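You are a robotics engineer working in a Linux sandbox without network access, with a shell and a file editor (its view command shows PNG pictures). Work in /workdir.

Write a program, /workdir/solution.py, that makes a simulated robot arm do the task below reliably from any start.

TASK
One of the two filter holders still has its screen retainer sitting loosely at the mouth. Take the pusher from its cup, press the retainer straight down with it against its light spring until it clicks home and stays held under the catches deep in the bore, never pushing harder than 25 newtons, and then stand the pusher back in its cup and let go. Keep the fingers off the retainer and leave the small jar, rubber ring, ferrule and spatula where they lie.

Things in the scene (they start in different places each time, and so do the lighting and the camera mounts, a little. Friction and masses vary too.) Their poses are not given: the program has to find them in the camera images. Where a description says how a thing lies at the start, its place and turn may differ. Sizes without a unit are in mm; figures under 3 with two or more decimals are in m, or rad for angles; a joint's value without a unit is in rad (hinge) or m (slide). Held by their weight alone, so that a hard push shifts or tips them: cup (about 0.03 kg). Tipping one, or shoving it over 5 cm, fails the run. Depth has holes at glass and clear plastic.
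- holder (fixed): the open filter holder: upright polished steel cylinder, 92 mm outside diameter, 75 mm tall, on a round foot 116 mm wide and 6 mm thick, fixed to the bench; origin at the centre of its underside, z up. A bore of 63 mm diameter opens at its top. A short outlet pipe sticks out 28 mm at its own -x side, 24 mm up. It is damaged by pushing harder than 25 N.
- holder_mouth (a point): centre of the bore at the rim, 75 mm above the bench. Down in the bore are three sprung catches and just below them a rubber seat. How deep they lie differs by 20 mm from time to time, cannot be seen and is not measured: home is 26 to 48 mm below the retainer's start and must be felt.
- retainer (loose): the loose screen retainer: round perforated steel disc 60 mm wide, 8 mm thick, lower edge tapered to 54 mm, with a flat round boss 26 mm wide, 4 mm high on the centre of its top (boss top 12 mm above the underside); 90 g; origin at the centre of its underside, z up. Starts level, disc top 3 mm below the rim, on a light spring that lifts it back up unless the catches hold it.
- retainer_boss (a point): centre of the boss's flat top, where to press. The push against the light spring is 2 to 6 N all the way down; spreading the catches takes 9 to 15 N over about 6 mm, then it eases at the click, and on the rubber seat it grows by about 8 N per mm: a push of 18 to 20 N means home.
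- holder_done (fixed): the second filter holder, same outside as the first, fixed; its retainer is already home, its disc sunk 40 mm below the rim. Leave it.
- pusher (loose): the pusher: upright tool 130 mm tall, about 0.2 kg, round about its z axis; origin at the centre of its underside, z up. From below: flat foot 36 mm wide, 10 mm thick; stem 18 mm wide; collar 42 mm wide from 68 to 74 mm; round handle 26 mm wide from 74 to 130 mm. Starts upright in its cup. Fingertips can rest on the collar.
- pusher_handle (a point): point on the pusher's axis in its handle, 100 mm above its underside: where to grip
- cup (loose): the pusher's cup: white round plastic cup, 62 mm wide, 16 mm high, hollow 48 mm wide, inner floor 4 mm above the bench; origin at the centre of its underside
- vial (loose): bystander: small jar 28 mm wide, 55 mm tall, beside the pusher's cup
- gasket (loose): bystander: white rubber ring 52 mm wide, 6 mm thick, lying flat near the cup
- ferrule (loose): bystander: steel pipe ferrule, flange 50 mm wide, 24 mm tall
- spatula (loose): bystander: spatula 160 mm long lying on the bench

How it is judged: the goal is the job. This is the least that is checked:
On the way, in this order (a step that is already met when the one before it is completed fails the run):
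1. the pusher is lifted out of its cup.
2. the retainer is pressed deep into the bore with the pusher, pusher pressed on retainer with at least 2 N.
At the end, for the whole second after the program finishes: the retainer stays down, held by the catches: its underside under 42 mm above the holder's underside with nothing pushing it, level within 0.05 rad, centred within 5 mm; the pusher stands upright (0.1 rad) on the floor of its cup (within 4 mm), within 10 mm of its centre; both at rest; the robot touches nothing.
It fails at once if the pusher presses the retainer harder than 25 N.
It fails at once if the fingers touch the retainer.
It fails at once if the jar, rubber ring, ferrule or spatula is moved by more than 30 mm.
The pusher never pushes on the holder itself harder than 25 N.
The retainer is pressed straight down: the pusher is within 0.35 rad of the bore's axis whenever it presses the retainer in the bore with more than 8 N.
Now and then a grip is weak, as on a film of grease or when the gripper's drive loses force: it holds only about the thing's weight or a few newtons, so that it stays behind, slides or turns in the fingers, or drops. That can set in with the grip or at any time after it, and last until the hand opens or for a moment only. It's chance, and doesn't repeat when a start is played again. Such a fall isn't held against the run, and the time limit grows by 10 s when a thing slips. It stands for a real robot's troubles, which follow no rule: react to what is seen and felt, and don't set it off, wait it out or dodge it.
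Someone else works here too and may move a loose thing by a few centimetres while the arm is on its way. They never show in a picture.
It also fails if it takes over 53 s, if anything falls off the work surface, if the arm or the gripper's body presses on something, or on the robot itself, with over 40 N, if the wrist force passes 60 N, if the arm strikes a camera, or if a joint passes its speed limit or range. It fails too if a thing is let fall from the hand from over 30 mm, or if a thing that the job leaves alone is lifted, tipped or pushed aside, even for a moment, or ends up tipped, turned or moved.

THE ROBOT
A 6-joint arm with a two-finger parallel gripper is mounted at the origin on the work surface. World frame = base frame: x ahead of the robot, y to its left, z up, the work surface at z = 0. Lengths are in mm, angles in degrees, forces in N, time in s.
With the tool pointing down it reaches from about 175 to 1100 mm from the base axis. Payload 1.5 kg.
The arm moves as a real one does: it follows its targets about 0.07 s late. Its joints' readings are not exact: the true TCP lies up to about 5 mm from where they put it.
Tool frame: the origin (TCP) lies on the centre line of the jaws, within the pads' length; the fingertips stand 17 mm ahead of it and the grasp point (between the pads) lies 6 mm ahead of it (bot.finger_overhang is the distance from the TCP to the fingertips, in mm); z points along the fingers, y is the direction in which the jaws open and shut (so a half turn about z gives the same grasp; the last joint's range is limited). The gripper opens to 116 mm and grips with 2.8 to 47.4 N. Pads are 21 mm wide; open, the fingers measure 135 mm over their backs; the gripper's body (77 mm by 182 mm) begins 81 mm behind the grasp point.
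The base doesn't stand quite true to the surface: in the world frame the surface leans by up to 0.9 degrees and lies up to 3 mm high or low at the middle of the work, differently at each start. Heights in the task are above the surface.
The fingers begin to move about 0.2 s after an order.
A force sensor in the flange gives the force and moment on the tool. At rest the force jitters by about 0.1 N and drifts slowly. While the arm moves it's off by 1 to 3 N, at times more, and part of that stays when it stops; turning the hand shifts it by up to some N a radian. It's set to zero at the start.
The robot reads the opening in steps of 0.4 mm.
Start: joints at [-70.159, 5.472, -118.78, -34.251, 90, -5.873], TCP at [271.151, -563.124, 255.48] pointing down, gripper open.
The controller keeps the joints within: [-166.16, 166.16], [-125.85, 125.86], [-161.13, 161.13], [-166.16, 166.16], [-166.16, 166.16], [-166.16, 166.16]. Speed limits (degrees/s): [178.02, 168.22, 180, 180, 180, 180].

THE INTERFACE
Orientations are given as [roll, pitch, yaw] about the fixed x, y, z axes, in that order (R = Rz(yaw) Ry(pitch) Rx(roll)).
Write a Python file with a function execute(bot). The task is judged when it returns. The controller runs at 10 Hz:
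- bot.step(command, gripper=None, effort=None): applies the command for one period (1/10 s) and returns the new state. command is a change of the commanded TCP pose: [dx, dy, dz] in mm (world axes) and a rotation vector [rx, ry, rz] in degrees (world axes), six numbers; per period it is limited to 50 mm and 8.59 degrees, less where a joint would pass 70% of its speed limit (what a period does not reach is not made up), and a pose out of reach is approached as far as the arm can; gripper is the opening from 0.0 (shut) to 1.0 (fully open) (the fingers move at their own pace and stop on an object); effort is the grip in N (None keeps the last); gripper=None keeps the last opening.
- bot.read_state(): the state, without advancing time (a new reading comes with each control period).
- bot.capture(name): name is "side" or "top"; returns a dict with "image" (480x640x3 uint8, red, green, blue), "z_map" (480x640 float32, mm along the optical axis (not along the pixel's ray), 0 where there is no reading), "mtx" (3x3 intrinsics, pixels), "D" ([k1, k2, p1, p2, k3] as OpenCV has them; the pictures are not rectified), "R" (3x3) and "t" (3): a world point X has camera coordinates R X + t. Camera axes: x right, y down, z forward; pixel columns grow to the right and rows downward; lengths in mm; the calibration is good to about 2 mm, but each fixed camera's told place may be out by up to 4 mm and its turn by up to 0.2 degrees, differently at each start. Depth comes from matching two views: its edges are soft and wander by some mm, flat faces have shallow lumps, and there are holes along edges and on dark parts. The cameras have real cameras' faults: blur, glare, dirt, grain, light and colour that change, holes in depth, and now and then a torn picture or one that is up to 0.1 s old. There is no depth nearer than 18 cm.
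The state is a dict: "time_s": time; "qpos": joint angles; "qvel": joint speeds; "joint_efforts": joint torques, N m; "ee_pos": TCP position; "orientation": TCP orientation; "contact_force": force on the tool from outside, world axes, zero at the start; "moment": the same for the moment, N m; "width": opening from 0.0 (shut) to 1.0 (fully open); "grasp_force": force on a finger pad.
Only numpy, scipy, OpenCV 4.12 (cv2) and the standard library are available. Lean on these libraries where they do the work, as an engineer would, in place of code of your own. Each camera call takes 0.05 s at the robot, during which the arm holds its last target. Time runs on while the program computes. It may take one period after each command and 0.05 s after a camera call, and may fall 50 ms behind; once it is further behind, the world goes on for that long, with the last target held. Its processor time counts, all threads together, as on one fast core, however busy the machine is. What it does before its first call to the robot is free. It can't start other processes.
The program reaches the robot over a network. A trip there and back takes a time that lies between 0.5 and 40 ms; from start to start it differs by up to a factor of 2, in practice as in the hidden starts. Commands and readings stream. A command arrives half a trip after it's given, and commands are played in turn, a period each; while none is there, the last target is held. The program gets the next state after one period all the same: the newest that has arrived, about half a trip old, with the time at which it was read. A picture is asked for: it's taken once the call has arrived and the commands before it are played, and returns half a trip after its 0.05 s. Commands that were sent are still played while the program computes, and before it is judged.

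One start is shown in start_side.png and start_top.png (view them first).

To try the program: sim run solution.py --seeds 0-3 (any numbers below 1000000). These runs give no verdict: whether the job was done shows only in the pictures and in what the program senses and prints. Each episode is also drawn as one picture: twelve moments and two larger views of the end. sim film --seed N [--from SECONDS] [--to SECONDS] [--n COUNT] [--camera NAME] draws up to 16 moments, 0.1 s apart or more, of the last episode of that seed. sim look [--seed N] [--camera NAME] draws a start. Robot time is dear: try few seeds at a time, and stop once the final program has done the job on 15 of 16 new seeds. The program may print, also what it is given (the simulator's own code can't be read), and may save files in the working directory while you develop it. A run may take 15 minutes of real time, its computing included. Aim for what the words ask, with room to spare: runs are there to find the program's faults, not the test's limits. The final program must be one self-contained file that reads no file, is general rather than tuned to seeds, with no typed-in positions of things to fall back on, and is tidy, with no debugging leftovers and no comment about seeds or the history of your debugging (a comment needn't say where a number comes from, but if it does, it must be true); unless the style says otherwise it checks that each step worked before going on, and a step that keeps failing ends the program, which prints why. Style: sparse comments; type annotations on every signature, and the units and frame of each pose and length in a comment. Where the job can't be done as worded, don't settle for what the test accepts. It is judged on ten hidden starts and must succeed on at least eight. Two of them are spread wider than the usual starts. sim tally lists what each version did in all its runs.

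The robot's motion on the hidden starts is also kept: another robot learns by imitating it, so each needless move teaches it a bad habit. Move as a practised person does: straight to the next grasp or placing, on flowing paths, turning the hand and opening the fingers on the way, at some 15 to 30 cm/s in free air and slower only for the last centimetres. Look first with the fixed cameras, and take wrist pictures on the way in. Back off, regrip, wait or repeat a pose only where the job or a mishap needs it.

```bash
cd /workdir; ls -la; sim --help; nproc; python3 --version
```

View /workdir/start_side.png

View /workdir/start_top.png

```text
total 816
drwxr-xr-x  3 agent agent   4096 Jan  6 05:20 .
drwxr-xr-x 23 root  root    4096 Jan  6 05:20 ..
drwxr-xr-x  2 agent agent   4096 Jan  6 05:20 pics
-rw-r--r--  1 agent agent 380352 Jan  1  1970 start_side.png
-rw-r--r--  1 agent agent 442290 Jan  1  1970 start_top.png
usage: sim [-h] {run,look,film,tally} ...

positional arguments:
  {run,look,film,tally}

options:
  -h, --help            show this help message and exit
4
Python 3.13.15
```

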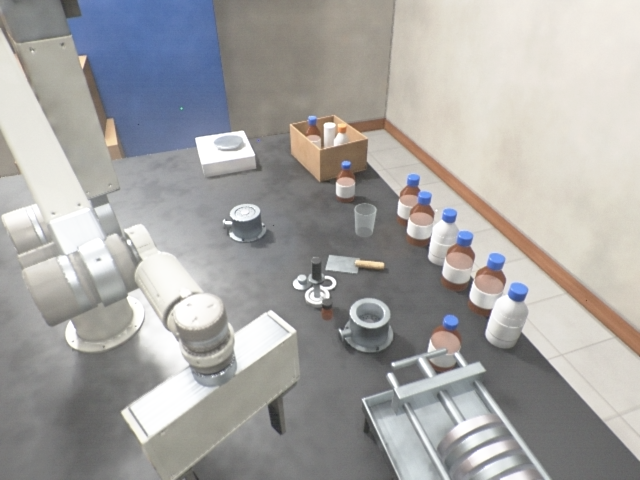

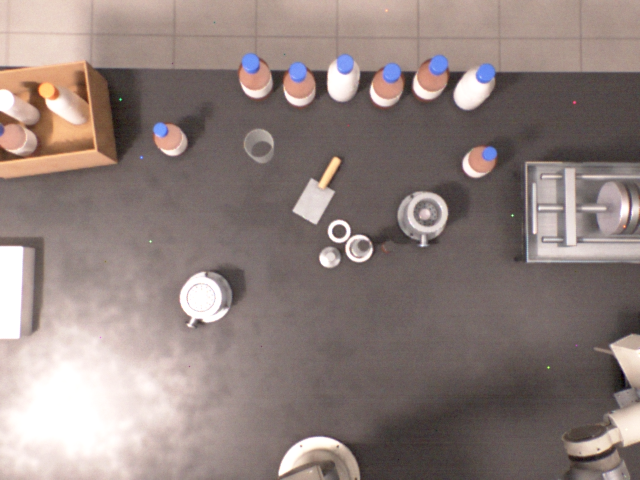

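```bash
cd /workdir; sim run --help; sim look --help; sim film --help; ls pics; mkdir -p data; cat > grab.py <<'E'
import numpy as np, pickle, os, time
def execute(bot):
    d={'s':bot.read_state()}
    d['top']=[bot.capture('top') for i in range(3)]
    d['side']=[bot.capture('side') for i in range(3)]
    print(d['s'], bot.read_state()['time_s'], [a for a in dir(bot) if not a.startswith('_')])
    pickle.dump(d,open('data/g_%d.pkl'%time.time_ns(),'wb'))
E
sim run grab.py --seeds 0-7; ls data
```

```text
usage: sim run [-h] [--seeds SEEDS] [--film] program

positional arguments:
  program

options:
  -h, --help     show this help message and exit
  --seeds SEEDS
  --film
usage: sim look [-h] [--seed SEED] [--camera CAMERA]

options:
  -h, --help       show this help message and exit
  --seed SEED
  --camera CAMERA
usage: sim film [-h] [--seed SEED] [--from START] [--to STOP] [--n N]
                [--camera CAMERA]

options:
  -h, --help       show this help message and exit
  --seed SEED
  --from START
  --to STOP
  --n N
  --camera CAMERA
seed 0: ran (1.63 s)
  peaks (forces smoothed over 0.04 s; joint_speed as a share of its limit): {'wrist_N': 0.04, 'joint_speed': 0.0}
  printed:
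    {'time_s': 0.0, 'qpos': array([ -70.15859031,    5.50105614, -118.82189807,  -34.23277441,
             90.00023721,   -5.87298023]), 'qvel': array([ 0.03519849, -0.01933415, -0.05625305, -0.03223622, -0.06164516,
            0.03040868]), 'joint_efforts': array([-1.03933021e-01, -2.03842724e+01,  1.64052206e+01, -2.37593094e+00,
           -2.31058571e-03,  2.68870865e-03]), 'ee_pos': array([ 270.99651183, -562.69307057,  254.6843511 ]), 'orientation': array([-1.79990537e+02,  8.96821857e-02, -6.42856029e+01]), 'contact_force': array([0., 0., 0.]), 'moment': array([-3.54737009e-05, -4.99126304e-04,  3.01926692e-04]), 'grasp_force': 0.0, 'width': 1.0014135493880365} 0.3333 ['MotionError', 'capture', 'finger_overhang', 'read_state', 'step']
seed 1: ran (1.63 s)
  peaks (forces smoothed over 0.04 s; joint_speed as a share of its limit): {'wrist_N': 0.04, 'joint_speed': 0.0}
  printed:
    {'time_s': 0.0, 'qpos': array([ -70.15898728,    5.50132393, -118.82165004,  -34.23286748,
             89.9998177 ,   -5.87277271]), 'qvel': array([-0.01941527,  0.00950489, -0.02860944,  0.00232714,  0.09808793,
            0.05508571]), 'joint_efforts': array([ 2.34715059e-01, -2.05387964e+01,  2.07662608e+01, -2.37118006e+00,
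            1.89291010e-02,  6.55404024e-03]), 'ee_pos': array([ 270.99187983, -562.6977547 ,  254.68421381]), 'orientation': array([-1.79990962e+02,  8.96522141e-02, -6.42862074e+01]), 'contact_force': array([0., 0., 0.]), 'moment': array([0.00578516, 0.00385655, 0.00217991]), 'grasp_force': 0.0, 'width': 1.0014135493880365} 0.3333 ['MotionError', 'capture', 'finger_overhang', 'read_state', 'step']
seed 2: ran (1.63 s)
  peaks (forces smoothed over 0.04 s; joint_speed as a share of its limit): {'wrist_N': 0.02, 'joint_speed': 0.0}
  printed:
    {'time_s': 0.0, 'qpos': array([ -70.15829134,    5.5010947 , -118.82170877,  -34.23278373,
             90.00028354,   -5.87270879]), 'qvel': array([-0.00583613, -0.01963301,  0.03068854,  0.11168875,  0.05533771,
           -0.04793803]), 'joint_efforts': array([-1.82790666e-01, -2.83608224e+01,  2.08325423e+01, -2.37722317e+00,
           -4.54392298e-03, -5.04693727e-03]), 'ee_pos': array([ 271.00018764, -562.69317196,  254.68586319]), 'orientation': array([-1.79990507e+02,  8.95182736e-02, -6.42855754e+01]), 'contact_force': array([0., 0., 0.]), 'moment': array([-8.88087340e-05,  8.40457019e-04,  6.33783135e-04]), 'grasp_force': 0.0, 'width': 1.0014135493880365} 0.3333 ['MotionError', 'capture', 'finger_overhang', 'read_state', 'step']
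seed 3: ran (1.63 s)
  peaks (forces smoothed over 0.04 s; joint_speed as a share of its limit): {'wrist_N': 0.02, 'joint_speed': 0.0}
  printed:
    {'time_s': 0.0, 'qpos': array([ -70.15818782,    5.50148416, -118.82186573,  -34.23285918,
             90.00076945,   -5.87281608]), 'qvel': array([-0.03332242,  0.03513015, -0.02108353,  0.16365156, -0.00141444,
           -0.03152508]), 'joint_efforts': array([-3.13884791e-01, -2.06904566e+01,  1.63110899e+01, -2.36049333e+00,
           -1.00731521e-02, -1.18747844e-03]), 'ee_pos': array([ 271.00255188, -562.6908119 ,  254.68028394]), 'orientation': array([-1.79989976e+02,  8.99370264e-02, -6.42853645e+01]), 'contact_force': array([0., 0., 0.]), 'moment': array([-0.00455433,  0.00071333,  0.00347188]), 'grasp_force': 0.0, 'width': 1.0014135493880365} 0.3333 ['MotionError', 'capture', 'finger_overhang', 'read_state', 'step']
seed 4: ran (1.63 s)
  peaks (forces smoothed over 0.04 s; joint_speed as a share of its limit): {'wrist_N': 0.02, 'joint_speed': 0.0}
  printed:
    {'time_s': 0.0, 'qpos': array([ -70.15892605,    5.5014449 , -118.82181391,  -34.2327582 ,
             89.99994268,   -5.8728239 ]), 'qvel': array([-0.01346731,  0.00997974, -0.01810997, -0.05995261, -0.0615061 ,
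            0.0228723 ]), 'joint_efforts': array([ 1.95557936e-01, -2.06441087e+01,  1.63252176e+01, -2.36671252e+00,
            3.23309376e-03, -3.63672999e-03]), 'ee_pos': array([ 270.99228465, -562.69547859,  254.68093396]), 'orientation': array([-1.79990797e+02,  9.00314855e-02, -6.42860949e+01]), 'contact_force': array([0., 0., 0.]), 'moment': array([ 0.0008079 , -0.00151105,  0.00707096]), 'grasp_force': 0.0, 'width': 1.0014135493880365} 0.3333 ['MotionError', 'capture', 'finger_overhang', 'read_state', 'step']
seed 5: ran (1.63 s)
  peaks (forces smoothed over 0.04 s; joint_speed as a share of its limit): {'wrist_N': 0.02, 'joint_speed': 0.0}
  printed:
    {'time_s': 0.0, 'qpos': array([ -70.15838464,    5.50087186, -118.82208015,  -34.23289264,
             90.0003479 ,   -5.87290316]), 'qvel': array([ 0.02273565,  0.06280445,  0.00726823, -0.15993429,  0.02627785,
            0.03223713]), 'joint_efforts': array([-1.67472418e-01, -2.02793758e+01,  1.64396925e+01, -2.37423890e+00,
           -1.07621444e-02,  3.09832506e-03]), 'ee_pos': array([ 270.99858938, -562.69098092,  254.68486598]), 'orientation': array([-1.79990439e+02,  8.95510773e-02, -6.42854743e+01]), 'contact_force': array([0., 0., 0.]), 'moment': array([-0.00680503, -0.0023934 , -0.00058056]), 'grasp_force': 0.0, 'width': 1.0014135493880365} 0.3333 ['MotionError', 'capture', 'finger_overhang', 'read_state', 'step']
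seed 6: ran (1.63 s)
  peaks (forces smoothed over 0.04 s; joint_speed as a share of its limit): {'wrist_N': 0.02, 'joint_speed': 0.0}
  printed:
    {'time_s': 0.0, 'qpos': array([ -70.1589767 ,    5.5011154 , -118.82193445,  -34.23283593,
             89.99979519,   -5.87273064]), 'qvel': array([-0.02478885,  0.05596701,  0.02296506, -0.0639754 , -0.01614934,
            0.04127182]), 'joint_efforts': array([ 1.54311361e-01, -2.04666840e+01,  1.63831143e+01, -2.36547510e+00,
            1.59671343e-02,  3.20548735e-03]), 'ee_pos': array([ 270.99105145, -562.69538036,  254.68352329]), 'orientation': array([-1.79990973e+02,  8.97614046e-02, -6.42862388e+01]), 'contact_force': array([0., 0., 0.]), 'moment': array([ 0.00084169, -0.00455403,  0.00314017]), 'grasp_force': 0.0, 'width': 1.0014135493880365} 0.3333 ['MotionError', 'capture', 'finger_overhang', 'read_state', 'step']
seed 7: ran (1.64 s)
  peaks (forces smoothed over 0.04 s; joint_speed as a share of its limit): {'wrist_N': 0.03, 'joint_speed': 0.0}
  printed:
    {'time_s': 0.0, 'qpos': array([ -70.15832425,    5.50109147, -118.8220515 ,  -34.23294889,
             90.00050968,   -5.87289145]), 'qvel': array([-0.01763456,  0.00634532,  0.04065889, -0.06936076,  0.0442454 ,
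           -0.02740902]), 'joint_efforts': array([-2.83772501e-01, -2.83494013e+01,  1.64102938e+01, -2.36155007e+00,
           -1.41614645e-02, -9.70506120e-03]), 'ee_pos': array([ 270.99989641, -562.69080762,  254.68293782]), 'orientation': array([-1.79990264e+02,  8.96685332e-02, -6.42854256e+01]), 'contact_force': array([0., 0., 0.]), 'moment': array([ 0.00536659, -0.00187057, -0.00495499]), 'grasp_force': 0.0, 'width': 1.0014135493880365} 0.3417 ['MotionError', 'capture', 'finger_overhang', 'read_state', 'step']
8 run
g_1799212870194072323.pkl
g_1799212870263928053.pkl
g_1799212870304440722.pkl
g_1799212870316389841.pkl
g_1799212876120920362.pkl
g_1799212876161521841.pkl
g_1799212876198438478.pkl
g_1799212876567249862.pkl
```

```bash
cd /workdir; cat > v.py <<'E'
import pickle,glob,numpy as np,cv2
np.set_printoptions(precision=3,suppress=True)
fs=sorted(glob.glob('data/g_*'))
D=[pickle.load(open(f,'rb')) for f in fs]
for n in ('top','side'):
    for d in D[:3]:
        c=d[n][0]; print(n,c['mtx'].ravel(),c['D'],c['R'].ravel(),-c['R'].T@c['t'])
    im=[d[n][0]['image'][...,::-1] for d in D]
    cv2.imwrite(f'pics/all_{n}.png',np.vstack([np.hstack(im[i:i+3]+[0*im[0]]*(3-len(im[i:i+3]))) for i in (0,3,6)]))
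def cloud(c):
    u,v=np.meshgrid(np.arange(640.),np.arange(480.))
    p=cv2.undistortPoints(np.stack([u,v],-1).reshape(-1,1,2),c['mtx'],np.array(c['D'])).reshape(480,640,2)
    z=c['z_map'];P=np.dstack([p*z[...,None],z]);return (P-c['t'])@c['R']
o=[]
for d in D[:2]:
  r=[]
  for n in ('top','side'):
    c=d[n][0];P=cloud(c);h=cv2.applyColorMap(np.clip((P[...,2]+10)*255/150,0,255).astype(np.uint8),cv2.COLORMAP_TURBO);h[c['z_map']==0]=0
    r.append(cv2.resize(np.hstack([c['image'][100:380,150:500,::-1],h[100:380,150:500]]),None,fx=2.5,fy=2.5,interpolation=0))
  o.append(np.vstack(r))
cv2.imwrite('pics/h0.png',o[0]);cv2.imwrite('pics/h1.png',o[1])
E
python3 v.py
```

View /workdir/pics/all_top.png

View /workdir/pics/all_side.png

View /workdir/pics/h0.png

```text
top [601.4   0.  327.4   0.  601.4 242.9   0.    0.    1. ] [0.032 0.    0.    0.    0.   ] [ 0.023 -1.    -0.012 -0.997 -0.022 -0.079  0.078  0.014 -0.997] [ 425.181    0.792 1430.155]
top [601.4   0.  327.4   0.  601.4 242.9   0.    0.    1. ] [0.032 0.    0.    0.    0.   ] [-0.006 -1.    -0.007 -0.996  0.006 -0.085  0.085  0.006 -0.996] [ 438.965  -15.599 1409.67 ]
top [601.4   0.  327.4   0.  601.4 242.9   0.    0.    1. ] [0.032 0.    0.    0.    0.   ] [ 0.015 -1.     0.013 -0.996 -0.016 -0.092  0.092 -0.011 -0.996] [ 429.462    8.992 1432.036]
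side [434.11   0.   315.58   0.   433.57 241.48   0.     0.     1.  ] [-0.055  0.062 -0.     0.002 -0.021] [ 0.947 -0.321  0.022 -0.175 -0.57  -0.803  0.27   0.756 -0.596] [ 237.307 -853.986  759.797]
side [434.11   0.   315.58   0.   433.57 241.48   0.     0.     1.  ] [-0.055  0.062 -0.     0.002 -0.021] [ 0.952 -0.307  0.005 -0.178 -0.566 -0.805  0.251  0.765 -0.593] [ 269.304 -879.046  765.994]
side [434.11   0.   315.58   0.   433.57 241.48   0.     0.     1.  ] [-0.055  0.062 -0.     0.002 -0.021] [ 0.945 -0.326  0.009 -0.195 -0.587 -0.786  0.262  0.741 -0.618] [ 262.228 -863.719  795.843]
```

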